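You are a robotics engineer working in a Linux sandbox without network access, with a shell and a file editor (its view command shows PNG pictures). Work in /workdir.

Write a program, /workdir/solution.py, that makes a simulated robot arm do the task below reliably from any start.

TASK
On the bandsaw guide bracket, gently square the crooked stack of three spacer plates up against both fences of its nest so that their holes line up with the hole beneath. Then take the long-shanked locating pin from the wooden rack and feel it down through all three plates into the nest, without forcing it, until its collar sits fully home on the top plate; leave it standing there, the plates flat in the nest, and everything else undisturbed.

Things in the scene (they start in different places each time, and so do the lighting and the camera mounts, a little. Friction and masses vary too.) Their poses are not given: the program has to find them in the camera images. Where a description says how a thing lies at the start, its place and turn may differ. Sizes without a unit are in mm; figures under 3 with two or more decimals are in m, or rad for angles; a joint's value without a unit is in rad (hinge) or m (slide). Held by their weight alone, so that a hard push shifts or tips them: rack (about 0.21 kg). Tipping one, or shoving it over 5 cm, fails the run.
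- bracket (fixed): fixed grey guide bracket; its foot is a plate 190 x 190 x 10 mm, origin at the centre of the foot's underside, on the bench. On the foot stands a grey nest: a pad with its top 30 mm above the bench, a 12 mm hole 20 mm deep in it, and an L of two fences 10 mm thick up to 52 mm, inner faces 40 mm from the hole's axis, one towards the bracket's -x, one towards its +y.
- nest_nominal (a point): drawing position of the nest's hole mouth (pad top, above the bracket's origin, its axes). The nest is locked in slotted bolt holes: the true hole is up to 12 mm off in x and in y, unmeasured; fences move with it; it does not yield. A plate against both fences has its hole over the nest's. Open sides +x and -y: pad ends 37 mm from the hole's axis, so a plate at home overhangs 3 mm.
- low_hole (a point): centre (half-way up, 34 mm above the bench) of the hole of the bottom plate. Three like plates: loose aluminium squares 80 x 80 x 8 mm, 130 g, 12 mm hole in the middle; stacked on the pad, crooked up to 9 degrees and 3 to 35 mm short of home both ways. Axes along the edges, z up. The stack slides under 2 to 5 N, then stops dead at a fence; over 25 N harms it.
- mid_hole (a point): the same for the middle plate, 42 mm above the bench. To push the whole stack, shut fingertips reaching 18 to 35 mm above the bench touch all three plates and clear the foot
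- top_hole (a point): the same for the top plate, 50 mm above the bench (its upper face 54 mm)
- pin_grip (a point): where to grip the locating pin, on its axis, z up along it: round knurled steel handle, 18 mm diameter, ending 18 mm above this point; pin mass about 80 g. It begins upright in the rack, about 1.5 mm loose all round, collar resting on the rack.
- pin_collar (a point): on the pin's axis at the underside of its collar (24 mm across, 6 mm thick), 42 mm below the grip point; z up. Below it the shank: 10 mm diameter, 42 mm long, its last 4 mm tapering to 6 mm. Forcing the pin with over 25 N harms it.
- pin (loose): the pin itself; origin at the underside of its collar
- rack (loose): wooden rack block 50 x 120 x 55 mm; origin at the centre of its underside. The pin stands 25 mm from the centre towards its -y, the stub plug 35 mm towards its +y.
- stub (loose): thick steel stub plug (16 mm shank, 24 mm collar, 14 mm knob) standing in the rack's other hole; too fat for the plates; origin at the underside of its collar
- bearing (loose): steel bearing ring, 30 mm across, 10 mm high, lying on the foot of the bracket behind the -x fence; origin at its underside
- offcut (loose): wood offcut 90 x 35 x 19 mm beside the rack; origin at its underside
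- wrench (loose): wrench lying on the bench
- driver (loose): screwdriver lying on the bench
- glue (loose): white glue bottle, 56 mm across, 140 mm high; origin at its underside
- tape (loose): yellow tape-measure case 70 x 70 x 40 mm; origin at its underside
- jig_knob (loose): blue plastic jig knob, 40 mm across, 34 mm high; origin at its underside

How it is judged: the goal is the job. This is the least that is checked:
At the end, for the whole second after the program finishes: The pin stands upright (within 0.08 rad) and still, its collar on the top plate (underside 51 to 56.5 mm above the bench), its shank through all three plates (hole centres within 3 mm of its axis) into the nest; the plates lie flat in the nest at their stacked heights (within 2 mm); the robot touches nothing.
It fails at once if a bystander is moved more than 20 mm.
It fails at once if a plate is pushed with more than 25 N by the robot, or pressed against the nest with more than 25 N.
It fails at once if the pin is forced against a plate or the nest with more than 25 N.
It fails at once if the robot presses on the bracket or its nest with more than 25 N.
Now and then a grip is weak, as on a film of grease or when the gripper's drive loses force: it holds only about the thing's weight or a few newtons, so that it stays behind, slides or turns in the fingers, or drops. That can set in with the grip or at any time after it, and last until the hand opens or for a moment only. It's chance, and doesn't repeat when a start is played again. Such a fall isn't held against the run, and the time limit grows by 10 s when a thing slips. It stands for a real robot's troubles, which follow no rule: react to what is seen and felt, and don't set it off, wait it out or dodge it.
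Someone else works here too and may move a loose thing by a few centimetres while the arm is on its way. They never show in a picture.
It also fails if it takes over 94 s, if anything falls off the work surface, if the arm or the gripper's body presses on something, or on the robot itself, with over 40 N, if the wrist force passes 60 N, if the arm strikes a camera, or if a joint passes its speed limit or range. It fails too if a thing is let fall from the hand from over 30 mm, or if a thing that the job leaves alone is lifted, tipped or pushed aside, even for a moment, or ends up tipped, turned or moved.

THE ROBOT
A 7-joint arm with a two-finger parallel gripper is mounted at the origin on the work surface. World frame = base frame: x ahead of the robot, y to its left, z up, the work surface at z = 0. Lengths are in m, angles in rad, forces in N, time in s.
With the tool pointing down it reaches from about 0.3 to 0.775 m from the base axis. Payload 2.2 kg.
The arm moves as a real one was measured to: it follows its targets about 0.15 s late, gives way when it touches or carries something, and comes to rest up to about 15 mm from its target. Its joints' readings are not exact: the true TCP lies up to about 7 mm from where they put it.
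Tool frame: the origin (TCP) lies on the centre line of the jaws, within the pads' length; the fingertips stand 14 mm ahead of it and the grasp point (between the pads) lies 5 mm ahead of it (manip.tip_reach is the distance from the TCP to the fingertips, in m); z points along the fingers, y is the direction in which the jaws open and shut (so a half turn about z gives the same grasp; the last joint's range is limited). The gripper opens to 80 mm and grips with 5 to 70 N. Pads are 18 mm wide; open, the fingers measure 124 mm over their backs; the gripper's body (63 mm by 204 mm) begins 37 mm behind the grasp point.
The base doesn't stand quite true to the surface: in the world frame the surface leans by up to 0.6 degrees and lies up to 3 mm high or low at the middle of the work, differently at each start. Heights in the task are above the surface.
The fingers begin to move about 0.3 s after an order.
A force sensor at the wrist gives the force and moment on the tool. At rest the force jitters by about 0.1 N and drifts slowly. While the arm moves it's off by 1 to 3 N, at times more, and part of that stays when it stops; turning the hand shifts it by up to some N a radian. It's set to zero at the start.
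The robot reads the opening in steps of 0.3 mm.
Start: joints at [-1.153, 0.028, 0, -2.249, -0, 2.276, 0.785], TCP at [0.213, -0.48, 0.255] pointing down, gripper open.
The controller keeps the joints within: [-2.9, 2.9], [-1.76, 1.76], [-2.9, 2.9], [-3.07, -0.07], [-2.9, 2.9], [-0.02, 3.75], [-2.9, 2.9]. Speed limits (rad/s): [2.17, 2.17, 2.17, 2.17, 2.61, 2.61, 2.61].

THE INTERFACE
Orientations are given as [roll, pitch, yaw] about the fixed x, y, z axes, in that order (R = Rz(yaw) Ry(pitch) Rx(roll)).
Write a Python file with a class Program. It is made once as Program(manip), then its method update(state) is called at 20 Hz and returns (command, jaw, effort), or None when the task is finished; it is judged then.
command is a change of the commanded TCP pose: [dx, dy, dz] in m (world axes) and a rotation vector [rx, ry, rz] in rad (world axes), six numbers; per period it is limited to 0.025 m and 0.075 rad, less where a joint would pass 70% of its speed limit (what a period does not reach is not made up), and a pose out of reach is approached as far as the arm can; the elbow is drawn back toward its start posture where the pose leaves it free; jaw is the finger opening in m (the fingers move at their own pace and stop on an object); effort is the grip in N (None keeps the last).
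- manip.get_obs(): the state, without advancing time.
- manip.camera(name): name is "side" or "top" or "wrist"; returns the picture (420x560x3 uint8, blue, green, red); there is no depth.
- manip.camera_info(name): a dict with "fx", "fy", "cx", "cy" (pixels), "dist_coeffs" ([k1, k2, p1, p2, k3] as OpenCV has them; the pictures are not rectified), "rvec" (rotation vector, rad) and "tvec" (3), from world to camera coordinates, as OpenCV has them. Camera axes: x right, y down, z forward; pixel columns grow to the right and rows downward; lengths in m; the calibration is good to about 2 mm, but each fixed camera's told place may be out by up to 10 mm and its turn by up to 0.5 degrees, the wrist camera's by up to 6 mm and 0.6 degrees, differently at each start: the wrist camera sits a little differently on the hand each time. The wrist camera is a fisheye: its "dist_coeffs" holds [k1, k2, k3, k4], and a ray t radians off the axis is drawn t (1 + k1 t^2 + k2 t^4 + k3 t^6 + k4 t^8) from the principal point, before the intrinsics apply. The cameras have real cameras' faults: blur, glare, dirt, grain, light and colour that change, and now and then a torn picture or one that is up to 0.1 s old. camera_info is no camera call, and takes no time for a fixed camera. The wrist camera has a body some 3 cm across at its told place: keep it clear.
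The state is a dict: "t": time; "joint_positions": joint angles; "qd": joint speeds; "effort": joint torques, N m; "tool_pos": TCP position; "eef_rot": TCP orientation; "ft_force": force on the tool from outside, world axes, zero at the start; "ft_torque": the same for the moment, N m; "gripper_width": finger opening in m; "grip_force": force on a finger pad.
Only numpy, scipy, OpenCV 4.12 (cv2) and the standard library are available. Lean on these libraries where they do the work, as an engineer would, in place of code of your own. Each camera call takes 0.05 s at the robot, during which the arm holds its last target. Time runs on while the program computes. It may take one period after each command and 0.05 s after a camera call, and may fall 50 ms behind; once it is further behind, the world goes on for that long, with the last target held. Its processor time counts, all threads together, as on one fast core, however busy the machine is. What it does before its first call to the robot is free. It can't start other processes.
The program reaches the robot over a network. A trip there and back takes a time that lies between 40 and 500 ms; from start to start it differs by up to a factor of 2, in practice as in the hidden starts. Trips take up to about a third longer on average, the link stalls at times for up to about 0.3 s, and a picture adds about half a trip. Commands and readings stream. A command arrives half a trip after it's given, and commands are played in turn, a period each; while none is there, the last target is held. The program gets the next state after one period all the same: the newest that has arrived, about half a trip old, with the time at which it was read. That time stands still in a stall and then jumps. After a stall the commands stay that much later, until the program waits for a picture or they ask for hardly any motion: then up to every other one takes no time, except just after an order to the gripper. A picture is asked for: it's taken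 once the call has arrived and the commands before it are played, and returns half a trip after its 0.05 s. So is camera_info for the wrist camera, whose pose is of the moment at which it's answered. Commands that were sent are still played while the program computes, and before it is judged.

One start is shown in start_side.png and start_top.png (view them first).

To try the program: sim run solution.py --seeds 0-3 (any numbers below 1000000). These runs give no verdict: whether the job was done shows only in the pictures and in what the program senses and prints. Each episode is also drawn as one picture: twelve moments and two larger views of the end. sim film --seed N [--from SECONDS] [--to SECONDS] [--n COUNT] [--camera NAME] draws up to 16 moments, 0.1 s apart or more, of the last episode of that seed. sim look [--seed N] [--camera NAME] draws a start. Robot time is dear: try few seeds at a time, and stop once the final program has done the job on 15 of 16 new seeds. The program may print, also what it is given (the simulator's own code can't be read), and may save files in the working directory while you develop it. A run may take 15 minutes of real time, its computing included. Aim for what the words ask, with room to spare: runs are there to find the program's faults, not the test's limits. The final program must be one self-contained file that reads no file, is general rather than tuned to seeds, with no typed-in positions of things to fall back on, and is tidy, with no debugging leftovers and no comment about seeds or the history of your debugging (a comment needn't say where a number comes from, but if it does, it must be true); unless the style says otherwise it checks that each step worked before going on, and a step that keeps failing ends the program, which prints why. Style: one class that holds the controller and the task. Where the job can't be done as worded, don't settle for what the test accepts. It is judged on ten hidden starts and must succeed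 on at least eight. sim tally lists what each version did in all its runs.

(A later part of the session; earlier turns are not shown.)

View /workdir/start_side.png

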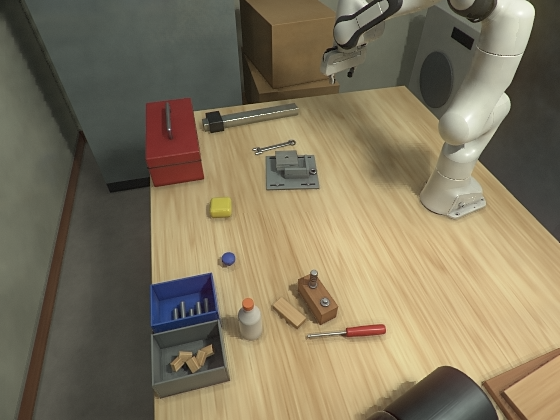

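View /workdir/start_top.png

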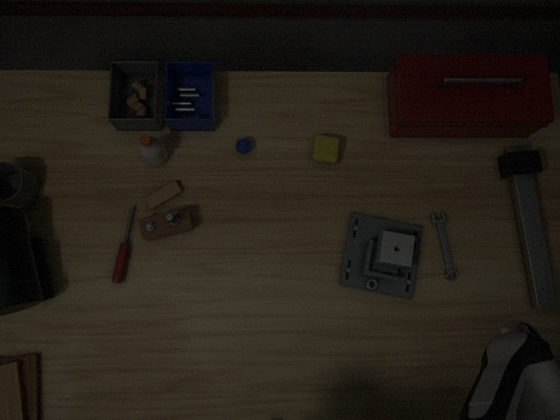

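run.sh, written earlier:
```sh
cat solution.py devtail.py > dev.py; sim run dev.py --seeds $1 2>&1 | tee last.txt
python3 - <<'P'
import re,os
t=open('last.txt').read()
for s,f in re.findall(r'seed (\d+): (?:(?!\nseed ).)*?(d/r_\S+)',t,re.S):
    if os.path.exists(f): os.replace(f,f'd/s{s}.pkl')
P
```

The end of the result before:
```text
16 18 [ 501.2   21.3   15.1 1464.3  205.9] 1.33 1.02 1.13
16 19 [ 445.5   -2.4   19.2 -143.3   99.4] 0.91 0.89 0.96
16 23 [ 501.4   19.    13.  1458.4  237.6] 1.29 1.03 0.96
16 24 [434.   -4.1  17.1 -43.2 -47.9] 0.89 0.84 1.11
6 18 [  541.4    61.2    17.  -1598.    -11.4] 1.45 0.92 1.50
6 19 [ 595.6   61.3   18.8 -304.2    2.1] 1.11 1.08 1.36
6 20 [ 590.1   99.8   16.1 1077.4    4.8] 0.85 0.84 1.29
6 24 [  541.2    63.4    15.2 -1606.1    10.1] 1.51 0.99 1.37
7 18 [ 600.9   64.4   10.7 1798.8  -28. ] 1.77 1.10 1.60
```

```bash
cd /workdir && wc solution.py && cat run.sh && cat -n solution.py | sed -n 1,420p
```

```bash
cd /workdir && cat -n solution.py | sed -n 421,800p
```

```bash
cd /workdir && cat -n solution.py | sed -n 801,1300p; cat devtail.py ends.py
```

```text
  964  5709 44551 solution.py
cat solution.py devtail.py | sed -e "s/DROP_AT/${2:-0}/" -e "s/MISS_BY/${3:-0}/" > dev.py; sim run dev.py --seeds $1 2>&1 > last.txt
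python3 - <<'P'
import re,os
t=open('last.txt').read()
for s,f in re.findall(r'seed (\d+): (?:(?!\nseed ).)*?(d/r_\S+)',t,re.S):
    if os.path.exists(f): os.replace(f,f'd/s{s}.pkl')
P
grep -v -e fit_standing -e fit_foot -e spot_b -e 'd/r_' -e drawn -e printed -e fit_mount last.txt
     1	"""Square a stack of plates in its nest, then put the locating pin through it.
     2	
     3	Things are found roughly from overhead and then exactly by fitting their outlines
     4	to wrist pictures. All contact is made under force control. Poses of things are
     5	[x, y, z, yaw]; outlines are arrays of strokes, each a short run of 3D points.
     6	"""
     7	from collections import deque
     8	from types import SimpleNamespace
     9	
    10	import cv2
    11	import numpy as np
    12	from scipy.optimize import minimize
    13	from scipy.spatial.transform import Rotation
    14	
    15	MM = 1e-3
    16	DT = 0.05
    17	UP = np.array([0.0, 0.0, 1.0])
    18	LEVEL = np.diag([1.0, 1.0, 0.0])
    19	
    20	PLATE_TOP = 54 * MM
    21	NEST_PLAY = 18 * MM  # how far off centre the nest may be, with room for errors of sight
    22	RACK_TOP = 55 * MM
    23	PIN_IN_RACK = np.array([0.0, -25 * MM, RACK_TOP])
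    24	SHANK = 42 * MM  # length
    25	HANDLE = 18 * MM  # diameter
    26	GRIP_HEIGHT = 42 * MM  # grip point above the collar's underside
    27	GRASP_AHEAD = 5 * MM  # grasp point ahead of the TCP
    28	
    29	OPEN = 80 * MM
    30	PUSH_JAW = 28 * MM  # two fingertips a little apart keep the plates from turning
    31	GRASP_JAW = 56 * MM
    32	PICK_JAW = 36 * MM
    33	PUSH_STANDOFF = 49 * MM  # TCP to the hole of a plate that the fingers touch
    34	PUSH_HEIGHT = 29 * MM
    35	PUSH_FORCE = 11.0
    36	PIN_FORCE = 7.0
    37	GRIP_FORCE = 40.0
    38	FINGER_SPEED = 0.09
    39	TRAVEL_HEIGHT = 0.185
    40	HOVER = 46 * MM  # of the pin's tip above a hole, where the camera tells the two apart
    41	TURN_RANGE = np.radians([-114, 204])  # hand yaw less the arm's bearing
    42	SLANT = np.radians(40)  # lean of the hand when it takes a lying pin
    43	
    44	
    45	# ---------------------------------------------------------------- geometry
    46	
    47	def rz(yaw):
    48	    return Rotation.from_euler("z", yaw).as_matrix()
    49	
    50	
    51	def hand(angles):
    52	    """Tool orientation for [roll, pitch, yaw] counted from pointing straight down."""
    53	    return Rotation.from_euler("xyz", angles + np.array([np.pi, 0.0, 0.0]))
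    54	
    55	
    56	def at(pose, offset):
    57	    return pose[:3] + rz(pose[3]) @ offset
    58	
    59	
    60	def bearing(point):
    61	    return np.arctan2(point[1], point[0])
    62	
    63	
    64	def line(a, b, pieces=1):
    65	    return np.linspace(a, b, pieces * 6).reshape(pieces, 6, 3) * MM
    66	
    67	
    68	def arc(radius, z, pieces, middle=0.0, half=np.pi):
    69	    t = middle + half * np.linspace(-1, 1, pieces * 6)
    70	    points = np.stack([radius * np.cos(t), radius * np.sin(t), np.full_like(t, z)], -1)
    71	    return points.reshape(pieces, 6, 3) * MM
    72	
    73	
    74	def rectangle(a, b, z, pieces):
    75	    c = np.array([[a, -b, z], [a, b, z], [-a, b, z], [-a, -b, z], [a, -b, z]], float)
    76	    return np.concatenate([line(0.94 * p + 0.06 * q, 0.06 * p + 0.94 * q, pieces)
    77	                           for p, q in zip(c, c[1:])])
    78	
    79	
    80	def place(strokes, rotations, shifts):
    81	    """One copy of an outline for each rotation and shift."""
    82	    moved = strokes.reshape(-1, 3) @ rotations.transpose(0, 2, 1) + shifts[:, None]
    83	    return moved.reshape((-1,) + strokes.shape)
    84	
    85	
    86	def stand(strokes, poses):
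    87	    return place(strokes, rz(poses[:, 3]), poses[:, :3])
    88	
    89	
    90	FOOT = rectangle(95, 95, 10, 4)
    91	PLATE = np.concatenate([rectangle(40, 40, 54, 3), arc(6, 54, 6)])
    92	RACK = np.concatenate([rectangle(25, 60, 55, 3), rectangle(25, 60, 0, 3)])
    93	PLAN_CELL = 4 * MM
    94	PLAN = np.moveaxis(np.mgrid[0.2:0.88:PLAN_CELL, -0.56:0.56:PLAN_CELL, 0:1], 0, -1)[:, :, 0]
    95	PLAN_RADIUS = np.linalg.norm(PLAN, axis=-1)
    96	
    97	
    98	def finger_outline(width):
    99	    """Both fingers in the tool frame, as the wrist camera sees them."""
   100	    h = width / MM / 2
   101	    one = np.concatenate([
   102	        line([8.8, h + 1, 13.6], [8.8, h + 9, 13.6]),
   103	        line([8.8, h + 14, 12.5], [8.8, h + 14, 0], 2),
   104	        line([9.2, h + 16.3, -3.5], [10, h + 24.6, -16], 2),
   105	        line([-8.8, h + 7, -0.9], [-8.8, h + 1, -0.9]),
   106	        line([-8.8, h, -0.4], [-8.8, h, 7])])
   107	    return np.concatenate([one, one * [1, -1, 1]])
   108	
   109	
   110	def pin_outline(eye, shank):
   111	    """The pin in its own frame, seen from the point eye; the edges of its four dark rings come first."""
   112	    front, distance = bearing(eye), max(np.hypot(eye[0], eye[1]), 9 * MM)
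   113	    rings = [arc(9, 30.3 + 8 * i, 2, front, 1.1) for i in range(4)]
   114	    rings += [arc(9, 33.7 + 8 * i, 2, front, -1.1) for i in range(4)]
   115	    strokes = [arc(8.7, 59.7, 4, front + np.pi * (eye[2] > 60 * MM), 1.5),
   116	               arc(12, 6, 4, front, 1.9 if eye[2] > distance else 1.4), arc(12, 0, 2, front, 1.3)]
   117	    hidden = np.clip(14 * eye[2] / distance, 5, 26)  # length of shank behind the collar
   118	    for side in (-1, 1):
   119	        angle = front + side * np.arccos(9 * MM / distance)
   120	        rim = np.array([np.cos(angle), np.sin(angle), 0])
   121	        strokes.append(line(9 * rim + 12 * UP, 9 * rim + 58 * UP, 3))
   122	        if shank:
   123	            strokes.append(line(5 * rim - 38 * UP, 5 * rim - hidden * UP, 2))
   124	    if shank:
   125	        strokes.append(arc(3, -42, 2, front, 1.0))
   126	    return np.concatenate(rings + strokes)
   127	
   128	
   129	# ---------------------------------------------------------------- vision
   130	
   131	def make_view(image, info, rot, pos):
   132	    """A picture as layers of brightness, greyness and redness, with their slopes."""
   133	    smooth = cv2.GaussianBlur(image.astype(np.float32), (0, 0), 0.8)
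   134	    linear = smooth / np.maximum(np.median(smooth[100:320:3, 120:440:3], axis=(0, 1)), 1)
   135	    blue, green, red = cv2.split(np.log(linear + 0.1))
   136	    layers = cv2.merge([linear.mean(axis=2), blue - red, red - green])
   137	    slopes = [[cv2.Sobel(plane, -1, i, 1 - i, scale=1 / 8) for i in (1, 0)]
   138	              for plane in (layers, cv2.GaussianBlur(layers, (0, 0), 1.5))]
   139	    return SimpleNamespace(info=info, rot=rot, pos=pos, layers=layers, slopes=slopes)
   140	
   141	
   142	def project(view, points):
   143	    """Pixels of points, for the fisheye or the undistorted overhead camera."""
   144	    x, y, z = np.moveaxis(((points - view.pos) @ view.rot).astype(np.float32), -1, 0)
   145	    info = view.info
   146	    if len(info["dist_coeffs"]) == 4:
   147	        r = np.hypot(x, y) + 1e-9
   148	        t = np.arctan2(r, z)
   149	        scale = t * np.polyval(np.float32([*info["dist_coeffs"][::-1], 1]), t * t) / r
   150	    else:
   151	        scale = 1 / z
   152	    return np.float32(info["fx"] * x * scale + info["cx"]), np.float32(info["fy"] * y * scale + info["cy"])
   153	
   154	
   155	def sample(layers, u, v):
   156	    values = cv2.remap(layers, u.reshape(len(u), -1), v.reshape(len(v), -1), cv2.INTER_LINEAR,
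   157	                       borderMode=cv2.BORDER_REPLICATE)
   158	    return values.reshape(u.shape + (-1,))
   159	
   160	
   161	def contrast(view, outlines, coarse):
   162	    """Mean slope of each layer across each stroke, toward the inside of a closed outline."""
   163	    u, v = project(view, outlines)
   164	    du, dv = np.gradient(u, axis=-1), np.gradient(v, axis=-1)
   165	    norm = np.hypot(du, dv) * u.shape[-1] + 1e-9
   166	    along_u, along_v = view.slopes[coarse]
   167	    return (np.einsum("cskl,csk->csl", sample(along_u, u, v), dv / norm)
   168	            - np.einsum("cskl,csk->csl", sample(along_v, u, v), du / norm))
   169	
   170	
   171	def rising(slope):
   172	    """Edge score of outlines from signed slopes; no single stroke can dominate it."""
   173	    return np.log1p(np.maximum(slope, 0) / 0.02).mean(axis=1)
   174	
   175	
   176	def any_edge(slopes):
   177	    return rising(np.sqrt(slopes ** 2 @ [1.0, 1.0, 2.0]))
   178	
   179	
   180	def ring_edges(slopes):
   181	    return rising(-2 * slopes[:, :16, 0])
   182	
   183	
   184	def pin_edges(slopes):
   185	    return 0.75 * any_edge(slopes[:, 16:]) + 0.25 * ring_edges(slopes)
   186	
   187	
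   188	def grid(centre, spans, steps):
   189	    axes = [c + s * np.arange(-round(w / s), round(w / s) + 1) for c, w, s in zip(centre, spans, steps)]
   190	    return np.stack(np.meshgrid(*axes, indexing="ij"), -1).reshape(-1, len(axes))
   191	
   192	
   193	def fit(score, candidates, steps, starts=1):
   194	    """The best of the candidates, polished, and its score."""
   195	    batches = np.array_split(candidates, len(candidates) // 1000 + 1)
   196	    values = np.concatenate([score(c, True) for c in batches])
   197	    corners = np.vstack([np.zeros(len(steps)), np.eye(len(steps))])
   198	    results = []
   199	    for _ in range(starts):
   200	        best = candidates[values.argmax()]
   201	        values[(abs(candidates - best) < 3.5 * steps).all(axis=1)] = -np.inf
   202	        for coarse, size in ((True, 1.0), (False, 0.4)):
   203	            options = dict(initial_simplex=corners * size, xatol=0.08 * size, fatol=0.01, maxfev=50 * len(steps))
   204	            found = minimize(lambda d: -score((best + d * steps)[None], coarse)[0], corners[0],
   205	                             method="Nelder-Mead", options=options)
   206	            best = best + found.x * steps
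   207	        results.append((best, -found.fun))
   208	    return max(results, key=lambda result: result[1])
   209	
   210	
   211	def correlate(plane, pattern, mask):
   212	    """Normalised correlation under a mask, damped where the plane is nearly flat."""
   213	    pattern = (pattern - pattern[mask].mean()) * mask
   214	    match, total, squares = (
   215	        cv2.matchTemplate(np.float32(a), np.float32(b), cv2.TM_CCORR)
   216	        for a, b in ((plane, pattern / np.linalg.norm(pattern)), (plane, mask), (plane ** 2, mask)))
   217	    return match / np.sqrt(squares - total ** 2 / mask.sum() + mask.sum() * 0.03 ** 2)
   218	
   219	
   220	def plan(view, height):
   221	    """The overhead picture's layers on a level grid over the arm's reach."""
   222	    return sample(view.layers, *project(view, PLAN + height * UP))
   223	
   224	
   225	def best_match(match, radius, yaws):
   226	    """The pose with the highest match(u, v), where u, v are the thing's own axes around it."""
   227	    n = int(radius / PLAN_CELL)
   228	    a, b = np.mgrid[-n:n + 1, -n:n + 1] * PLAN_CELL
   229	    best = None, -np.inf
   230	    for yaw in yaws:
   231	        scores = match(np.cos(yaw) * a + np.sin(yaw) * b, np.cos(yaw) * b - np.sin(yaw) * a)
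   232	        _, score, _, (j, i) = cv2.minMaxLoc(scores)
   233	        if score > best[1]:
   234	            best = np.r_[PLAN[i + n, j + n], yaw], score
   235	    return best
   236	
   237	
   238	def spot_bracket(view):
   239	    """A grey square; its +x is taken to be the side that faces most nearly ahead."""
   240	    grey = np.clip(plan(view, 10 * MM)[..., 1], -0.1, 0.5)
   241	
   242	    def match(u, v):
   243	        out = np.maximum(abs(u), abs(v)) - 95 * MM
   244	        return correlate(grey, 1.0 * (out < 0), out < 25 * MM)
   245	
   246	    return best_match(match, 0.16, np.radians(np.arange(-45, 45, 6)))
   247	
   248	
   249	def spot_rack(view):
   250	    """A dark, reddish block with two steel heads above it."""
   251	    def heads(height):
   252	        steel = cv2.GaussianBlur(plan(view, height) @ np.float32([0, 1, -1]), (0, 0), 1.0)
   253	        ring = cv2.circle(np.zeros((15, 15), np.uint8), (7, 7), 7, 1)
   254	        return np.clip(steel - cv2.dilate(steel, ring), -0.05, 0.15)
   255	
   256	    def under(spots, mask):
   257	        return cv2.matchTemplate(spots, np.float32(mask / mask.sum()), cv2.TM_CCORR)
   258	
   259	    brown = np.clip(plan(view, RACK_TOP) @ np.float32([-0.4, 0, 1]) + 0.4, -0.1, 0.5)
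   260	    stub, pin = heads(65 * MM), heads(90 * MM)
   261	
   262	    def match(u, v):
   263	        out = np.maximum(abs(u) - 25 * MM, abs(v) - 60 * MM)
   264	        to_stub, to_pin = np.hypot(u, v - 35 * MM), np.hypot(u, v + 25 * MM)
   265	        wood = correlate(brown, 1.0 * (out < 0), (out < 18 * MM) & (np.minimum(to_stub, to_pin) > 16 * MM))
   266	        return 0.5 * wood + 4 * np.minimum(under(stub, to_stub < 5 * MM), under(pin, to_pin < 5 * MM))
   267	
   268	    rack, score = best_match(match, 0.09, np.radians(np.arange(-180, 180, 10)))
   269	    rack[3] = (rack[3] + np.pi / 2) % np.pi - np.pi / 2
   270	    return rack, score
   271	
   272	
   273	def spot_fallen_pin(view, earlier, known):
   274	    """A bar that was not there earlier, away from the known places of change."""
   275	    now, before = plan(view, 10 * MM), plan(earlier, 10 * MM)
   276	    change = np.dstack([np.log((now[..., 0] + 0.1) / (before[..., 0] + 0.1)), now[..., 1] - before[..., 1]])
   277	    change -= cv2.GaussianBlur(change, (0, 0), 10)
   278	    change = np.minimum(0.5 * abs(change[..., 0]) + np.maximum(change[..., 1], 0), 0.4)
   279	    change[(PLAN_RADIUS < 0.3) | (PLAN_RADIUS > 0.78) | known] = 0
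   280	
   281	    def match(u, v):
   282	        bar = (abs(u) < 45 * MM) & (abs(v) < 8 * MM)
   283	        beside = (abs(u) < 45 * MM) & (abs(abs(v) - 24 * MM) < 7 * MM)
   284	        return cv2.matchTemplate(change, np.float32(bar / bar.sum() - beside / beside.sum()), cv2.TM_CCORR)
   285	
   286	    return best_match(match, 0.06, np.radians(np.arange(-90, 90, 10)))
   287	
   288	
   289	def near(point, radius):
   290	    """The cells of the plan within radius of a point."""
   291	    return np.linalg.norm(PLAN[..., :2] - point[:2], axis=-1) < radius
   292	
   293	
   294	def clutter(view):
   295	    """The cells of the plan whose colour is not the bench's."""
   296	    tint = cv2.GaussianBlur(plan(view, 20 * MM)[..., 1:], (0, 0), 1.5)
   297	    return abs(tint).max(axis=-1) > 0.22
   298	
   299	
   300	def clearance(busy):
   301	    return cv2.distanceTransform(np.uint8(~busy), cv2.DIST_L2, 5) * PLAN_CELL
   302	
   303	
   304	def fit_mount(view, width):
   305	    """Where the fingers appear to be, in a view given in the tool frame: shift and roll."""
   306	    outline = finger_outline(width)
   307	
   308	    def score(c, coarse):
   309	        turns = Rotation.from_rotvec(c[:, 3:] * view.rot[:, 2]).as_matrix()
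   310	        return any_edge(contrast(view, place(outline, turns, c[:, :3]), coarse))
   311	
   312	    steps = np.array([2 * MM, 1.5 * MM, 2 * MM, 0.01])
   313	    return fit(score, grid([0, 0, -3 * MM, 0], [10 * MM, 9 * MM, 10 * MM, 0], steps), steps)
   314	
   315	
   316	def fit_foot(view, guess, span):
   317	    def score(c, coarse):
   318	        return rising(contrast(view, stand(FOOT, c), coarse)[..., 1])
   319	
   320	    steps = np.array([4 * MM, 4 * MM, 7 * MM, 0.035])
   321	    return fit(score, grid(guess, [span, span, 7 * MM, 0.07], steps), steps)
   322	
   323	
   324	def fit_plate(view, foot, centre, span, turn):
   325	    """The top plate, sought within span of a point (x, y) of the bracket."""
   326	    def score(c, coarse):
   327	        slopes = contrast(view, stand(PLATE, c), coarse)
   328	        return (0.6 * any_edge(slopes[:, :12]) + 0.4 * rising(-slopes[:, 12:, 0])
   329	                - 0.02 * ((c[:, 2] - foot[2]) / (3 * MM)) ** 2)
   330	
   331	    steps = np.array([2.5 * MM, 2.5 * MM, 2 * MM, 0.06])
   332	    candidates = grid([*centre, 0, 0], [span, span, 0, turn], steps)
   333	    candidates[:, :3] = candidates[:, :3] @ rz(foot[3]).T
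   334	    return fit(score, candidates + foot, steps)
   335	
   336	
   337	def fit_rack(view, guess, span, turn):
   338	    """Brown meets the bench at the top edge of a hidden side, and at the bottom edge of a side in view."""
   339	    def score(c, coarse):
   340	        slopes = contrast(view, stand(RACK, c), coarse)
   341	        eye = np.einsum("ci,cij->cj", view.pos - c[:, :3], rz(c[:, 3]))[:, :2]
   342	        in_view = np.repeat(np.c_[eye, -eye] > np.array([25, 60, 25, 60]) * MM, 3, axis=1)
   343	        top, bottom = np.split(slopes @ [-0.5, 0.0, 2.0], 2, axis=1)
   344	        return 0.75 * rising(np.where(in_view, bottom, top)) + 0.25 * any_edge(slopes[:, :12])
   345	
   346	    steps = np.array([4 * MM, 4 * MM, 4 * MM, 0.08])
   347	    return fit(score, grid(guess, [span, span, 0, turn], steps), steps)
   348	
   349	
   350	def fit_standing_pin(view, guess, span):
   351	    """The underside of the collar of an upright pin."""
   352	    outline = pin_outline(view.pos - guess, shank=False)
   353	
   354	    def score(c, coarse):
   355	        return (pin_edges(contrast(view, outline + c[:, None, None], coarse))
   356	                - 0.02 * ((c[:, 2] - guess[2]) / (2 * MM)) ** 2)
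   357	
   358	    steps = np.full(3, 1.5 * MM)
   359	    return fit(score, grid(guess, [span, span, 0], steps), steps)
   360	
   361	
   362	def pin_stands(view, mouth):
   363	    """Whether the pin, known by the rings on its handle, stands with its collar on a hole's mouth."""
   364	    collar, _ = fit_standing_pin(view, mouth, 3 * MM)
   365	    slopes = contrast(view, (pin_outline(view.pos - collar, shank=False) + collar)[None], False)
   366	    return ring_edges(slopes)[0] > 0.75 and np.linalg.norm(collar - mouth) < 5 * MM
   367	
   368	
   369	def lying_turns(poses):
   370	    """Orientations of lying pins, for poses [x, y, z, direction of the tip, rise of the handle]."""
   371	    return Rotation.from_euler("yz", np.c_[poses[:, 4] - np.pi / 2, poses[:, 3]]).as_matrix()
   372	
   373	
   374	def fit_lying_pin(view, guess, along, across, turn):
   375	    """Pose of a lying pin's collar, sought along and across the guessed one."""
   376	    outline = pin_outline((view.pos - guess[:3]) @ lying_turns(guess[None])[0], shank=True)
   377	
   378	    def score(c, _):
   379	        slopes = contrast(view, place(outline, lying_turns(c), c[:, :3]), False)  # blurring would hide the rings
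   380	        return (0.8 * pin_edges(slopes) + 0.2 * ring_edges(slopes)
   381	                - 0.02 * ((c[:, 2] - guess[2]) / (6 * MM)) ** 2 - 0.02 * (c[:, 4] / 0.25) ** 2)
   382	
   383	    steps = np.array([2.5 * MM, 2.5 * MM, 4 * MM, 0.07, 0.1])
   384	    candidates = grid(np.zeros(5), [along, across, 0, turn, 0], steps)
   385	    candidates[:, :3] = candidates[:, :3] @ rz(guess[3]).T
   386	    return fit(score, candidates + guess, steps, 5)
   387	
   388	
   389	def held_pin_frames(holds):
   390	    """Pin frames in the tool frame, for holds [x, y, slide, roll, pitch] about the grasp point."""
   391	    turns = Rotation.from_euler("xy", holds[:, 3:] + [np.pi, 0]).as_matrix()
   392	    grips = np.c_[holds[:, :2], np.full(len(holds), GRASP_AHEAD)]
   393	    return turns, grips - turns[:, :, 2] * (GRIP_HEIGHT + holds[:, 2:3])
   394	
   395	
   396	def fit_held_pin(view, guess, shank):
   397	    """The hold on the pin, in a view given in the tool frame. It is likely as guessed, but may have slipped."""
   398	    turn, origin = held_pin_frames(guess[None])
   399	    outline = pin_outline((view.pos - origin[0]) @ turn[0], shank)
   400	    spread = np.array([3 * MM, 2 * MM, 3 * MM, 0.06, 0.05])
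   401	
   402	    def score(c, coarse):
   403	        likely = np.exp(-0.5 * (((c - guess) / spread) ** 2).sum(axis=1))
   404	        return pin_edges(contrast(view, place(outline, *held_pin_frames(c)), coarse)) + 0.1 * likely
   405	
   406	    steps = np.array([1.5 * MM, 0.5 * MM, 1.5 * MM, 0.015, 0.03])
   407	    close = fit(score, grid(guess, [3 * MM, 0, 3 * MM, 0.015, 0.03], steps), steps)
   408	    slipped = fit(score, grid(guess + [0, 0, 5 * MM, 0, 0], [5 * MM, 0, 20 * MM, 0, 0.5], steps * 1.6), steps, 3)
   409	    return slipped if slipped[1] > close[1] + 0.05 else close
   410	
   411	
   412	# ---------------------------------------------------------------- the program
   413	
   414	class Program:
   415	    """The task is a generator that moves a reference pose; update() makes the arm follow it."""
   416	
   417	    def __init__(self, manip):
   418	        self.manip = manip
   419	        self.state = manip.get_obs()
   420	        self.last_reading, self.backlog = -np.inf, 0
```

```text
   421	        self.pos = np.array(self.state["tool_pos"])
   422	        self.angles = np.array([0.0, 0.0, self.state["eef_rot"][2]])
   423	        self.sent = self.pos.copy(), self.tool_rot()
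   424	        self.trail = deque([(self.pos.copy(), hand(self.angles))] * 11, maxlen=11)
   425	        self.bias = np.zeros(6)
   426	        self.error = np.zeros(6)
   427	        self.servo_axes = np.eye(3)
   428	        self.lever = np.zeros(3)
   429	        self.forces = deque([np.zeros(3)], maxlen=6)
   430	        self.jaw = OPEN
   431	        self.stack_places = []
   432	        self.task = self.run()
   433	
   434	    # ---- control
   435	
   436	    def update(self, state):
   437	        stalled = state["t"] <= self.last_reading
   438	        self.state, self.last_reading = state, state["t"]
   439	        if stalled or self.backlog:  # idle commands let the queue drain after a stall of the link
   440	            self.backlog += 2 if stalled else -1
   441	            return np.zeros(6), self.jaw, GRIP_FORCE
   442	        self.forces.append(np.array(state["ft_force"]))
   443	        try:
   444	            next(self.task)
   445	        except StopIteration:
   446	            return None
   447	        except RuntimeError as reason:
   448	            print(f"Stopped at {state['t']:.1f} s: {reason}.")
   449	            return None
   450	        return self.follow(), self.jaw, GRIP_FORCE
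   451	
   452	    def follow(self):
   453	        """PI control on top of the arm's own, which friction leaves millimetres short."""
   454	        rot, actual = hand(self.angles), self.tool_rot()
   455	        self.trail.append((self.pos.copy(), rot))
   456	        point = self.state["tool_pos"] + actual.apply(self.lever)
   457	        due = list(self.trail)[:-3]  # the references that the lagging arm may have reached
   458	        miss = min((p + r.apply(self.lever) - point for p, r in due), key=np.linalg.norm)
   459	        twist = min(((r * actual.inv()).as_rotvec() for _, r in due), key=np.linalg.norm)
   460	        self.error = np.r_[self.servo_axes @ miss, twist]
   461	        speed = (np.linalg.norm(due[0][0] - self.pos) + 0.2 * (due[0][1] * rot.inv()).magnitude()) / (10 * DT)
   462	        push = np.clip(self.error, -np.repeat([6 * MM, 0.04], 3), np.repeat([6 * MM, 0.04], 3))
   463	        push /= 1 + (speed / 0.1) ** 2
   464	        self.bias += np.repeat([2.6, 2.0], 3) * push * DT
   465	        offset = self.bias + 0.4 * push
   466	        target = self.pos + offset[:3], Rotation.from_rotvec(offset[3:]) * rot
   467	        command = np.r_[target[0] - self.sent[0], (target[1] * self.sent[1].inv()).as_rotvec()]
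   468	        self.sent = target
   469	        return command
   470	
   471	    def tool_rot(self):
   472	        return Rotation.from_euler("xyz", self.state["eef_rot"])
   473	
   474	    def force(self, samples=2):
   475	        return np.mean(list(self.forces)[-samples:], axis=0)
   476	
   477	    def wait(self, seconds):
   478	        for _ in range(round(seconds / DT)):
   479	            yield
   480	
   481	    def move(self, pos, angles=None, speed=0.33, guard=12.0):
   482	        """Straight move of the reference; False if it met more than guard newtons."""
   483	        start, start_angles = self.pos.copy(), self.angles.copy()
   484	        shift = pos - start
   485	        turn = np.zeros(3) if angles is None else angles - start_angles
   486	        wrist_turn = turn[2] - (bearing(pos) - bearing(start))
   487	        cruise = max(np.linalg.norm(shift) / speed, np.linalg.norm(turn) / max(4 * speed, 0.5),
   488	                     abs(wrist_turn) / 1.5, DT)
   489	        ramp = 9 if cruise > 0.8 else 5
   490	        rates = np.convolve(np.ones(int(np.ceil(cruise / DT))), np.hanning(ramp + 2)[1:-1])
   491	        zero = self.force(4)
   492	        for share in np.cumsum(rates) / rates.sum():
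   493	            if np.linalg.norm(self.force(3) - zero) > guard:
   494	                self.pos = self.trail[3][0].copy()
   495	                return False
   496	            self.pos, self.angles = start + share * shift, start_angles + share * turn
   497	            yield
   498	        return True
   499	
   500	    def travel(self, pos, angles=None, speed=0.33):
   501	        if not (yield from self.move(pos, angles, speed)):
   502	            yield from self.wait(0.5)
   503	            raise RuntimeError("the hand met an obstacle")
   504	
   505	    def settle(self, tolerance, limit=2.0):
   506	        """Wait until the arm has kept close to the reference for a moment."""
   507	        yield from self.wait(0.25)
   508	        calm = 0
   509	        for _ in range(round(limit / DT)):
   510	            close = np.linalg.norm(self.error[:3]) < tolerance and np.linalg.norm(self.error[3:5]) < 12 * tolerance
   511	            calm = calm + 1 if close else 0
   512	            if calm == 4:
   513	                return
   514	            yield
   515	
   516	    def give_way(self, axes, force, slack):
   517	        """Yield along the given axes to a force greater than slack."""
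   518	        force = axes @ force
   519	        size = np.linalg.norm(force)
   520	        if size > slack:
   521	            shift = -axes @ self.error[:3]
   522	            self.bias[:3] -= shift
   523	            self.trail = deque([(p + shift, r) for p, r in self.trail], maxlen=11)
   524	            step = force / size * min(2 * MM * (size - slack), 8 * MM) * DT
   525	            self.pos = self.pos + shift
   526	            self.bias[:3] += step
   527	
   528	    def press(self, direction, limit, reach, speed, soft_axes, drift=0.0, lane=4 * MM):
   529	        """Advance, more slowly while out of lane, until stopped dead by limit newtons (True) or past reach."""
   530	        zero, start = self.force(6), self.state["tool_pos"] @ direction
   531	        self.servo_axes = np.eye(3) - np.outer(direction, direction)
   532	        progress = deque(maxlen=8)
   533	        for _ in range(round((1.5 * reach / speed + 5) / DT)):
   534	            felt = self.force() - zero
   535	            load = -felt @ direction
   536	            progress.append(self.state["tool_pos"] @ direction - start)
   537	            if progress[-1] > reach:
   538	                break
   539	            if load > 0.8 * limit and len(progress) == 8 and np.ptp(progress) < 0.3 * MM:
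   540	                return True
   541	            pace = speed * max(1 - (np.linalg.norm(self.error[:3]) / lane) ** 2, 0.3)
   542	            step = np.clip(3 * MM * (limit - load), -speed, pace) * DT
   543	            self.pos = self.pos + step * (direction + drift * (load > 0.8))
   544	            self.give_way(soft_axes, felt, 1.5)
   545	            yield
   546	        return False
   547	
   548	    def back_off(self, direction, distance):
   549	        """Leave a contact made by press()."""
   550	        sunk = (self.pos - self.state["tool_pos"]) @ direction
   551	        yield from self.move(self.pos - (sunk + distance) * direction, speed=0.06, guard=np.inf)
   552	        self.servo_axes = np.eye(3)
   553	
   554	    # ---- looking
   555	
   556	    def picture(self, name):
   557	        image = self.manip.camera(name)
   558	        self.state = self.manip.get_obs()
   559	        return image
   560	
   561	    def look(self):
   562	        """A wrist view in the world frame."""
   563	        image = self.picture("wrist")
   564	        rot = self.tool_rot().as_matrix()
   565	        return make_view(image, self.lens, rot @ self.mount_rot, rot @ self.mount_pos + self.state["tool_pos"])
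   566	
   567	    def in_tool_frame(self, view):
   568	        return SimpleNamespace(**{**vars(view), "rot": self.mount_rot, "pos": self.mount_pos})
   569	
   570	    def find(self, what, finder, threshold, look=None):
   571	        """Look until finder is sure of a thing."""
   572	        for _ in range(4):
   573	            view = (look or self.look)()
   574	            found, score = finder(view)
   575	            if score > threshold:
   576	                return found, view
   577	            yield from self.wait(0.2)
   578	        raise RuntimeError(f"cannot make out {what}")
   579	
   580	    def calibrate(self):
   581	        """Correct the wrist camera's mount by where it sees the fingers."""
   582	        self.lens = self.manip.camera_info("wrist")
   583	        to_tool, told = self.tool_rot().as_matrix().T, Rotation.from_rotvec(self.lens["rvec"]).as_matrix().T
   584	        self.mount_rot = to_tool @ told
   585	        self.mount_pos = to_tool @ (-told @ self.lens["tvec"] - self.state["tool_pos"])
   586	        seen, _ = yield from self.find("the fingers", lambda v: fit_mount(self.in_tool_frame(v), OPEN), 1.3)
   587	        undo = Rotation.from_rotvec(-seen[3] * self.mount_rot[:, 2]).as_matrix()
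   588	        self.mount_rot, self.mount_pos = undo @ self.mount_rot, undo @ (self.mount_pos - seen[:3])
   589	
   590	    def look_overhead(self):
   591	        info = self.manip.camera_info("top")
   592	        rot = Rotation.from_rotvec(info["rvec"]).as_matrix().T
   593	        return make_view(self.picture("top"), info, rot, -rot @ info["tvec"])
   594	
   595	    # ---- the task
   596	
   597	    def run(self):
   598	        self.parked = self.pos.copy()
   599	        self.foot, self.first_view = yield from self.find("the bracket", spot_bracket, 0.55, self.look_overhead)
   600	        self.rack, _ = yield from self.find("the rack", spot_rack, 0.45, self.look_overhead)
   601	        yield from self.calibrate()
   602	        yield from self.square_stack()
   603	        self.home = self.plate
   604	        self.racked = True
   605	        for _ in range(5):
   606	            held = yield from (self.draw_pin() if self.racked else self.pick_up_pin())
   607	            if held and (yield from self.seat_pin()):
   608	                print(f"The pin is home at {self.state['t']:.1f} s.")
   609	                return
   610	        raise RuntimeError("the pin could not be brought home")
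   611	
   612	    def rise(self, height):
   613	        if self.pos[2] < height:
   614	            yield from self.travel(LEVEL @ self.pos + height * UP, speed=0.2)
   615	
   616	    # ---- the plates
   617	
   618	    def in_bracket(self, point):
   619	        return (point[:3] - self.foot[:3]) @ rz(self.foot[3])
   620	
   621	    def view_stack(self, yaw, height, foot_span=0.0):
   622	        """Find the top plate, and also the foot if it is uncertain by foot_span."""
   623	        yield from self.travel(self.foot[:3] + rz(yaw) @ [-50 * MM, 0, height], np.array([0, 0, yaw]))
   624	        yield from self.wait(0.5)
   625	        if foot_span:
   626	            self.foot, _ = yield from self.find("the bracket's foot", lambda v: fit_foot(v, self.foot, foot_span), 0.8)
   627	        self.plate, _ = yield from self.find(
   628	            "the top plate", lambda v: fit_plate(v, self.foot, [17 * MM, -17 * MM], 36 * MM, 0.18), 1.1)
   629	        self.stack_places.append(self.plate)
   630	
   631	    def square_stack(self):
   632	        """Push the stack to each fence in turn, until it stays against both."""
   633	        self.jaw = PUSH_JAW
   634	        facing = self.foot[3] + np.pi - bearing(at(self.foot, [60 * MM, -20 * MM, 0]))
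   635	        first_turn = np.pi if facing < TURN_RANGE[1] else 0.0  # the camera over the plates, if the wrist can
   636	        yield from self.view_stack(self.foot[3] + first_turn, TRAVEL_HEIGHT - 10 * MM, 28 * MM)
   637	        yield from self.view_stack(self.foot[3] + first_turn, 0.105)  # it may have been moved meanwhile
   638	        against_other = False
   639	        for count, (way, other, turn) in enumerate([([-1, 0, 0], [0, 1, 0], first_turn),
   640	                                                    ([0, 1, 0], [-1, 0, 0], np.pi / 2)] * 2):
   641	            if count:
   642	                yield from self.view_stack(self.foot[3] + turn, 0.135, 4 * MM)
   643	            before, axes = self.in_bracket(self.plate), rz(self.foot[3])
   644	            against = yield from self.push(axes @ way, axes @ other, self.foot[3] + turn)
   645	            if against and against_other:
   646	                yield from self.view_stack(self.foot[3] + turn, 0.135, 4 * MM)
   647	                after = self.in_bracket(self.plate)
   648	                if ((before - after) @ other < 1.5 * MM and abs(after[:2]).max() < NEST_PLAY
   649	                        and abs(self.plate[3] - self.foot[3]) < 0.03):
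   650	                    return
   651	            against_other = against
   652	        raise RuntimeError("the stack will not square up against the fences")
   653	
   654	    def push(self, direction, other_fence, yaw):
   655	        """Push the stack along direction; True if it stopped dead where a fence can be."""
   656	        level = self.foot[2] + PUSH_HEIGHT + self.manip.tip_reach
   657	        gap = 13 * MM + 30 * MM * abs(self.plate[3] - self.foot[3])
   658	        start = LEVEL @ self.plate[:3] - direction * (PUSH_STANDOFF + gap) + level * UP
   659	        yield from self.travel(start + 45 * MM * UP, np.array([0, 0, yaw]), 0.2)
   660	        yield from self.settle(3 * MM)
   661	        home = False
   662	        if (yield from self.move(start, speed=0.04, guard=5.0)):
   663	            yield from self.settle(2 * MM)
   664	            reach = (self.foot[:3] - start) @ direction - PUSH_STANDOFF + NEST_PLAY
   665	            stopped = yield from self.press(direction, PUSH_FORCE, reach, 0.018,
   666	                                            np.outer(other_fence, other_fence), 0.15 * other_fence)
   667	            home = stopped and (self.foot[:3] - self.state["tool_pos"]) @ direction < PUSH_STANDOFF + NEST_PLAY
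   668	            yield from self.back_off(direction, 12 * MM)
   669	        yield from self.rise(0.125)
   670	        return home
   671	
   672	    # ---- the pin in the hand
   673	
   674	    def gripping(self):
   675	        return abs(self.state["gripper_width"] - self.gripped_width) < 3 * MM
   676	
   677	    def firm(self):
   678	        return self.gripping() and self.state["grip_force"] > 0.6 * GRIP_FORCE
   679	
   680	    def close(self, width):
   681	        """Shut the fingers; False, with them open again, unless they hold that width firmly."""
   682	        opening, self.jaw, self.gripped_width = self.jaw, 0.0, width
   683	        yield from self.wait(0.6 + (opening - width) / FINGER_SPEED)
   684	        if self.firm():
   685	            return True
   686	        yield from self.let_go(opening)
   687	        return False
   688	
   689	    def let_go(self, opening=GRASP_JAW):
   690	        self.jaw, self.lever = opening, np.zeros(3)
   691	        yield from self.wait(0.5 + (opening - self.gripped_width) / FINGER_SPEED)
   692	
   693	    def set_hold(self, hold):
   694	        """Note how the pin sits in the hand, and steer by its tip from now on."""
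   695	        turn, collar = held_pin_frames(hold[None])
   696	        self.hold, self.lever = hold, collar[0] - SHANK * turn[0][:, 2]
   697	
   698	    def assume_hold(self, collar, axis):
   699	        """The hold on a pin that was gripped where it was seen."""
   700	        c, a = self.tool_rot().inv().apply([collar - self.state["tool_pos"], axis])
   701	        along = (GRASP_AHEAD - c[2]) / a[2]
   702	        self.set_hold(np.array([c[0] + along * a[0], 0, along - GRIP_HEIGHT, 0, np.arctan2(-a[0], -a[2])]))
   703	
   704	    def check_hold(self, shank=True):
   705	        """Measure the hold afresh; False if the pin has gone."""
   706	        for _ in range(3):
   707	            if not self.gripping():
   708	                break
   709	            hold, score = fit_held_pin(self.in_tool_frame(self.look()), self.hold, shank)
   710	            if score > 1.1:
   711	                self.set_hold(hold)
   712	                return True
   713	            yield from self.wait(0.15)
   714	        return self.firm()
   715	
   716	    def tip(self):
   717	        return self.state["tool_pos"] + self.tool_rot().apply(self.lever)
   718	
   719	    def tcp_for(self, tip, angles=None):
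   720	        return tip - hand(self.angles if angles is None else angles).apply(self.lever)
   721	
   722	    def upright_angles(self, yaw):
   723	        """Hand angles that stand the held pin upright."""
   724	        roll, pitch = self.hold[3:]
   725	        return np.array([-roll / np.cos(pitch), pitch, yaw])
   726	
   727	    # ---- from the rack
   728	
   729	    def find_racked_pin(self):
   730	        """The pin's collar, at whichever end of the rack it stands, or None."""
   731	        for _ in range(2):
   732	            view = self.look()
   733	            rack, score = fit_rack(view, self.rack, 48 * MM, 0.32)
   734	            if score < 0.6:
   735	                continue
   736	            self.rack, found = rack, []
   737	            for end in (1, -1):
   738	                hole = at(rack, PIN_IN_RACK * [1, end, 1])
   739	                collar, score = fit_standing_pin(view, hole, 4.5 * MM)
   740	                found.append((score - 0.06 * max(np.linalg.norm(collar - hole) / MM - 4, 0), collar))
   741	            score, collar = max(found, key=lambda result: result[0])
   742	            if score > 1.15:
   743	                return collar
   744	        return None
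   745	
   746	    def reach_pin(self):
   747	        """Bring the open fingers around the racked pin, which may be moved meanwhile; its collar or None."""
   748	        yield from self.rise(TRAVEL_HEIGHT - 20 * MM)
   749	        yield from self.travel(at(self.rack, [-20 * MM, 0, TRAVEL_HEIGHT]), np.array([0, 0, self.rack[3]]))
   750	        yield from self.wait(0.5)
   751	        collar = self.find_racked_pin()
   752	        self.racked = collar is not None
   753	        grasp = (GRIP_HEIGHT + GRASP_AHEAD) * UP
   754	        for _ in range(3):
   755	            if collar is None:
   756	                break
   757	            aim = collar
   758	            yield from self.travel(aim + grasp + 40 * MM * UP, np.array([0, 0, self.rack[3]]), 0.12)
   759	            yield from self.settle(2 * MM)
   760	            collar = self.find_racked_pin()
   761	            if collar is None or np.linalg.norm(collar - aim) > 7 * MM:
   762	                continue
   763	            if not (yield from self.move(collar + grasp, speed=0.04, guard=5.0)):
   764	                break
   765	            yield from self.settle(1 * MM)
   766	            seen, score = fit_standing_pin(self.look(), collar, 9 * MM)
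   767	            return seen if score > 1.15 and np.linalg.norm(LEVEL @ (seen - collar)) < 5 * MM else None
   768	        return None
   769	
   770	    def draw_pin(self):
   771	        """Draw the pin from the rack; False if it did not come, or was put back for a better grip."""
   772	        self.jaw, self.lever = GRASP_JAW, np.zeros(3)
   773	        collar = yield from self.reach_pin()
   774	        if collar is None or not ((yield from self.close(HANDLE)) or (yield from self.close(HANDLE))):
   775	            return False
   776	        self.assume_hold(collar, UP)
   777	        start, slide = self.pos.copy(), self.hold[2]
   778	        yield from self.move(start + 9 * MM * UP, speed=0.006)  # slowly, while the joints reverse
   779	        yield from self.move(start + 28 * MM * UP, speed=0.03)
   780	        yield from self.wait(0.3)
   781	        if not ((yield from self.check_hold(shank=False)) and self.firm() and self.hold[2] < slide + 4 * MM):
   782	            if self.gripping():
   783	                yield from self.move(start + max(self.hold[2] - slide, 0) * UP, speed=0.025, guard=4.0)
   784	                yield from self.wait(0.3)
   785	            yield from self.let_go()
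   786	            return False
   787	        yield from self.move(start + (SHANK + 3 * MM) * UP, speed=0.04)
   788	        yield from self.travel(start + (SHANK + HOVER) * UP, speed=0.08)
   789	        yield from self.wait(0.2)
   790	        self.seating_yaw = self.angles[2]
   791	        return (yield from self.check_hold())
   792	
   793	    # ---- from the bench, after a fall
   794	
   795	    def pick_up_pin(self):
   796	        """Take up a fallen pin, lay it on a clear spot, and take it again at a slant, from which it can be stood up."""
   797	        self.jaw, self.lever = PICK_JAW, np.zeros(3)
   798	        yield from self.rise(TRAVEL_HEIGHT - 20 * MM)
   799	        aside = self.parked * [1, np.sign(self.pos[1] * self.parked[1]), 1]
   800	        yield from self.travel(aside, np.array([0, 0, bearing(aside) + 0.8]), 0.36)
```

```text
   801	        yield from self.wait(0.3)
   802	        view = self.look_overhead()
   803	        known = np.any([near(self.rack, 45 * MM)] + [near(p, 70 * MM) for p in self.stack_places], axis=0)
   804	        for _ in range(3):
   805	            rough, score = spot_fallen_pin(view, self.first_view, known)
   806	            pin = (yield from self.find_lying_pin(rough)) if score > 0.04 else None
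   807	            if pin is not None:
   808	                break
   809	            known |= near(rough, 35 * MM)
   810	        else:
   811	            self.racked = True  # it may have dropped back into its hole
   812	            return False
   813	        height = yield from self.grasp_lying_pin(pin)
   814	        if height is None:
   815	            return False
   816	        busy = clutter(view) & ~near(rough, 55 * MM) | near(self.rack, 0.11)
   817	        room = np.where((PLAN_RADIUS > 0.38) & (PLAN_RADIUS < 0.62), clearance(busy | near(self.foot, 0.12)), 0)
   818	        spots = PLAN[room >= min(room.max(), 0.13)]
   819	        spot = spots[(np.linalg.norm(spots - self.pos, axis=1)
   820	                      + np.linalg.norm(spots - self.foot[:3], axis=1)).argmin()]
   821	        room = clearance(busy & ~near(self.foot, 0.16))
   822	        self.seating_yaw = max(bearing(self.foot) + np.radians([85, 115, -85]),
   823	                               key=lambda yaw: room[near(self.foot[:3] + rz(yaw) @ [0.15, 0, 0], 10 * MM)].min())
   824	        return (yield from self.regrip_at_slant(spot + self.foot[2] * UP, height))
   825	
   826	    def touch_down(self):
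   827	        """Lower the hand until it touches, and lift it just clear."""
   828	        yield from self.press(-UP, 4.0, 45 * MM, 0.018, np.zeros((3, 3)))
   829	        yield from self.back_off(-UP, 1 * MM)
   830	
   831	    def find_lying_pin(self, rough):
   832	        """Look closely at a bar seen from overhead; its pose if it is the pin."""
   833	        angles = np.array([0, 0, bearing(rough) + 0.8])
   834	        yield from self.travel(rough[:3] + rz(angles[2]) @ [-55 * MM, 0, TRAVEL_HEIGHT - 25 * MM], angles, 0.36)
   835	        yield from self.wait(0.55)
   836	        view = self.look()
   837	        guesses = [np.r_[rough[:2], self.foot[2] + 16 * MM, rough[3] + flip, 0] for flip in (0, np.pi)]
   838	        pin, score = max((fit_lying_pin(view, guess, 60 * MM, 25 * MM, 0.35) for guess in guesses),
   839	                         key=lambda result: result[1])
   840	        return pin if score > 1.2 else None
   841	
   842	    def finger_room(self, grip):
   843	        """Distance of the open fingers, at a pose on a lying pin, from the nest and the rack."""
   844	        fingers = np.array([at(grip, [x * MM, y * MM, 0]) for x in (-9, 9) for y in (-42, -18, 18, 42)])
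   845	        blocks = ((np.r_[at(self.home, [-5 * MM, 5 * MM, 0]), self.foot[3]], [45, 45]), (self.rack, [25, 60]))
   846	        return min((abs((fingers - pose[:3]) @ rz(pose[3]))[:, :2] - np.array(half) * MM).max(axis=1).min()
   847	                   for pose, half in blocks)
   848	
   849	    def grasp_lying_pin(self, pin):
   850	        """Grip from above, the tip toward the camera's side; how far up the pin the grip is, or None."""
   851	        middle, half = bearing(pin) + TURN_RANGE.mean(), np.ptp(TURN_RANGE) / 2
   852	        yaw = middle + np.clip((pin[3] - middle + np.pi) % (2 * np.pi) - np.pi, -half, half)
   853	        yield from self.travel(at(pin, [-55 * MM, 0, 0.12]), np.array([0, 0, yaw]))
   854	        yield from self.wait(0.5)
   855	        pin, score = fit_lying_pin(self.look(), pin, 7.5 * MM, 7.5 * MM, 0.07)
   856	        if score < 1.0:
   857	            return None
   858	        for height, width in ((GRIP_HEIGHT, HANDLE), (20 * MM, HANDLE), (-22 * MM, 10 * MM)):
   859	            grip = pin[:3] + height * lying_turns(pin[None])[0][:, 2]
   860	            if self.finger_room(np.r_[grip, yaw]) > 4 * MM:
   861	                break
   862	        else:
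   863	            raise RuntimeError("the pin has fallen where the fingers cannot get around it")
   864	        yield from self.travel(grip + 90 * MM * UP, speed=0.1)
   865	        if not (yield from self.move(grip + 22 * MM * UP, speed=0.04, guard=4.0)):
   866	            return None
   867	        yield from self.settle(2 * MM, 0.6)
   868	        yield from self.touch_down()
   869	        return height if (yield from self.close(width)) else None
   870	
   871	    def regrip_at_slant(self, spot, height):
   872	        """Lay the pin down at spot, lean the hand back over its handle, and lift it."""
   873	        yaw = bearing(spot) + np.radians(110)
   874	        axis = rz(yaw) @ [-1, 0, 0]
   875	        laid = spot + (height - GRIP_HEIGHT) * axis
   876	        yield from self.rise(0.13)
   877	        yield from self.travel(laid + 0.13 * UP, np.array([0, 0, yaw]), 0.3)
   878	        yield from self.travel(laid + 38 * MM * UP, speed=0.12)
   879	        yield from self.wait(0.3)
   880	        if not self.gripping():
   881	            return False
   882	        yield from self.touch_down()
   883	        yield from self.let_go(PICK_JAW)
   884	        grip = LEVEL @ self.state["tool_pos"] + (GRIP_HEIGHT - height) * axis + (spot[2] + 25 * MM) * UP
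   885	        angles = np.array([0, -SLANT, yaw])
   886	        yield from self.travel(grip - hand(angles).apply(GRASP_AHEAD * UP), angles, 0.15)
   887	        yield from self.settle(2 * MM, 1.0)
   888	        yield from self.touch_down()
   889	        if not (yield from self.close(HANDLE)):
   890	            return False
   891	        pads = self.state["tool_pos"] + self.tool_rot().apply(GRASP_AHEAD * UP)
   892	        self.assume_hold(pads - 4 * MM * UP - GRIP_HEIGHT * axis, axis)  # the bench keeps the pads above the axis
   893	        yield from self.rise(TRAVEL_HEIGHT - 20 * MM)
   894	        yield from self.wait(0.2)
   895	        return (yield from self.check_hold())
   896	
   897	    # ---- into the plates
   898	
   899	    def seat_pin(self):
   900	        """Carry the pin to the stack and feel it home; False if it was lost on the way."""
   901	        self.racked = False
   902	        for miss in np.array([[0, 0, 0], [0, 0, 0], [2.5, 0, 0], [-2.5, 0, 0], [0, 2.5, 0], [0, -2.5, 0]]) * MM:
   903	            if not (yield from self.aim_pin()):
   904	                break
   905	            mouth = at(self.plate, PLATE_TOP * UP)
   906	            aim = at(self.plate, miss + [-0.4 * MM, 0.4 * MM, 0])  # err toward the fences
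   907	            self.pos = self.pos + LEVEL @ (self.tcp_for(aim) - self.pos)
   908	            depth = yield from self.feel_down(mouth)
   909	            if depth is None or depth > SHANK - 4 * MM:
   910	                break
   911	            yield from self.move(self.pos + (max(depth, 0) + 6 * MM) * UP, speed=0.015)
   912	        else:
   913	            raise RuntimeError("the pin does not go in")
   914	        return (yield from self.leave_pin())
   915	
   916	    def aim_pin(self):
   917	        """Hover over the stack and measure both the pin and the hole; False if the pin has gone."""
   918	        for _ in range(3):
   919	            angles, lever = self.upright_angles(self.seating_yaw), self.lever
   920	            hover = self.tcp_for(at(self.plate, (PLATE_TOP + HOVER) * UP), angles)
   921	            yield from self.travel(hover, angles, 0.22 if np.linalg.norm(hover - self.pos) > 0.06 else 0.05)
   922	            yield from self.settle(2 * MM)
   923	            if not (yield from self.check_hold()):
   924	                return False
   925	            if np.linalg.norm(self.lever - lever) < 12 * MM:
   926	                break
   927	        self.plate, _ = yield from self.find(
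   928	            "the top plate", lambda v: fit_plate(v, self.foot, self.in_bracket(self.home)[:2], 10 * MM, 0.06), 1.1)
   929	        angles = self.upright_angles(self.seating_yaw)
   930	        low = self.tcp_for(at(self.plate, (PLATE_TOP + 22 * MM) * UP), angles)
   931	        yield from self.move(low, angles, speed=0.025, guard=4.0)
   932	        yield from self.wait(0.7)
   933	        closer, _ = fit_plate(self.look(), self.foot, self.in_bracket(self.plate)[:2], 0, 0)
   934	        if np.linalg.norm(closer[:3] - self.plate[:3]) < 3 * MM:
   935	            self.plate = closer
   936	        return True
   937	
   938	    def feel_down(self, mouth):
   939	        """Lower the pin, trying around where it catches inside the stack; its depth, or None if it has gone."""
   940	        axes = rz(self.foot[3])
   941	        tries = [self.home[:3] + axes @ offset * MM for offset in ([0, 0, 0], [2.5, 0, 0], [0, -2.5, 0], [2.5, -2.5, 0])]
   942	        while True:
   943	            yield from self.press(-UP, PIN_FORCE, self.tip()[2] - mouth[2] + SHANK + 8 * MM, 0.012, LEVEL,
   944	                                  lane=1.5 * MM)
   945	            held = yield from self.check_hold(shank=self.tip()[2] > mouth[2] - 4 * MM)
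   946	            depth = mouth[2] - self.tip()[2]
   947	            yield from self.back_off(-UP, 0)
   948	            if not held:
   949	                return None
   950	            if not 3 * MM < depth <= SHANK - 4 * MM or not tries:
   951	                return depth
   952	            yield from self.move(self.pos + LEVEL @ (tries.pop(0) - self.tip()) + 1 * MM * UP, speed=0.01, guard=5.0)
   953	            yield from self.wait(0.6)
   954	
   955	    def leave_pin(self):
   956	        """Open the hand and lift it clear; True if the pin stands home."""
   957	        mouth = at(self.plate, PLATE_TOP * UP)
   958	        yield from self.let_go()
   959	        yield from self.rise(mouth[2] + GRIP_HEIGHT + 50 * MM)
   960	        for _ in range(2):
   961	            yield from self.wait(0.45)
   962	            if pin_stands(self.look(), mouth):
   963	                return True
   964	        return False

import pickle as _pk, time as _tm
np.set_printoptions(precision=1,suppress=True,linewidth=200)
_G=SimpleNamespace(prog=None,pics=[],fits=[],log=[],last=None)
_mv=make_view
def make_view(image,info,rot,pos):
    v=_mv(image,info,rot,pos); v.idx=len(_G.pics); _G.pics.append((image,info,rot,pos,_G.prog.state)); return v
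_ct=contrast
def contrast(view,outlines,coarse):
    _G.last=(view,outlines); return _ct(view,outlines,coarse)
def _wrap(name):
    f=globals()[name]
    def g(view,*a,**k):
        _G.last=None; r=f(view,*a,**k); uv=None
        if _G.last is not None: uv=project(_G.last[0],_G.last[1][:1])
        _G.fits.append((name,view.idx,r,uv,a,(view.rot,view.pos)))
        if r[0] is not None: print('  %5.1f %s #%d'%(_G.prog.state['t'],name,view.idx),np.asarray(r[0])*1e3,'%.2f'%r[1])
        return r
    globals()[name]=g
for _n in [n for n in list(globals()) if n.startswith(('fit_','spot_'))]: _wrap(_n)
_P=Program
class Program(_P):
    def __init__(s,m):
        _G.prog=s; _G.pics=[]; _G.fits=[]; _G.log=[]; s._done=False; super().__init__(m)
        s._name='d/r_%s.pkl'%_tm.strftime('%H%M%S')+'%05d'%np.random.default_rng().integers(1e5); print(s._name)
    def _save(s): _pk.dump((_G.log,_G.pics,_G.fits),open(s._name,'wb'))
    def update(s,st):
        try: r=super().update(st)
        except Exception: s._save(); raise
        _G.log.append((st,s.pos.copy(),s.angles.copy(),s.bias.copy(),s.error.copy(),s.jaw))
        if r is None or len(_G.log)%100==0 or np.linalg.norm(st['ft_force'])>20: s._save()
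        return r
_DROP=DROP_AT
_P2=Program
class Program(_P2):
    """Test only: opens the hand once, part-way through the carry."""
    _t0=None; _dropped=False
    def seat_pin(s):
        if s._t0 is None: s._t0=s.state['t']
        return (yield from super().seat_pin())
    def update(s,st):
        r=super().update(st)
        if r and _DROP and s._t0 and _DROP<st['t']-s._t0<_DROP+.3: return r[0],.03,r[2]
        return r
_P3=Program
class Program(_P3):
    def feel_down(s,mouth):
        d=yield from super().feel_down(mouth); print('  insert',s.state['t'],(s.tip()-mouth)*1e3,d); return d
    def push(s,*a):
        d=yield from super().push(*a); print('  push',s.state['t'],d); return d
    def run(s):
        try: yield from super().run()
        finally: s.look_overhead()
_MISS=MISS_BY
_P4=Program
class Program(_P4):
    """Test only: spoils the first aim."""
    _spoilt=False
    def aim_pin(s):
        r=yield from super().aim_pin()
        if _MISS and not s._spoilt: s._spoilt=True; s.plate=s.plate+[_MISS*MM,0,0,0]
        return r
import sys
from show import *
out=[]
for s in sys.argv[1:]:
    log,pics,fits=pickle.load(open(f'd/s{s}.pkl','rb')); n=lambda im: np.clip(im*(120/np.median(im)),0,255).astype('u1')
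    a,b=n(pics[0][0]),n(pics[-1][0]); g=lambda i: cv2.cvtColor(i,cv2.COLOR_BGR2GRAY)
    d=cv2.resize(np.dstack([g(a),g(a),g(b)])[90:330,80:500],None,fx=1.5,fy=1.5)
    w=cv2.resize(n(pics[-2][0])[150:330,220:370],None,fx=2,fy=2,interpolation=cv2.INTER_CUBIC); cv2.putText(d,s,(5,20),0,.8,(0,255,255),2); out.append(np.hstack([d,w]))
sheet(out,2)
```

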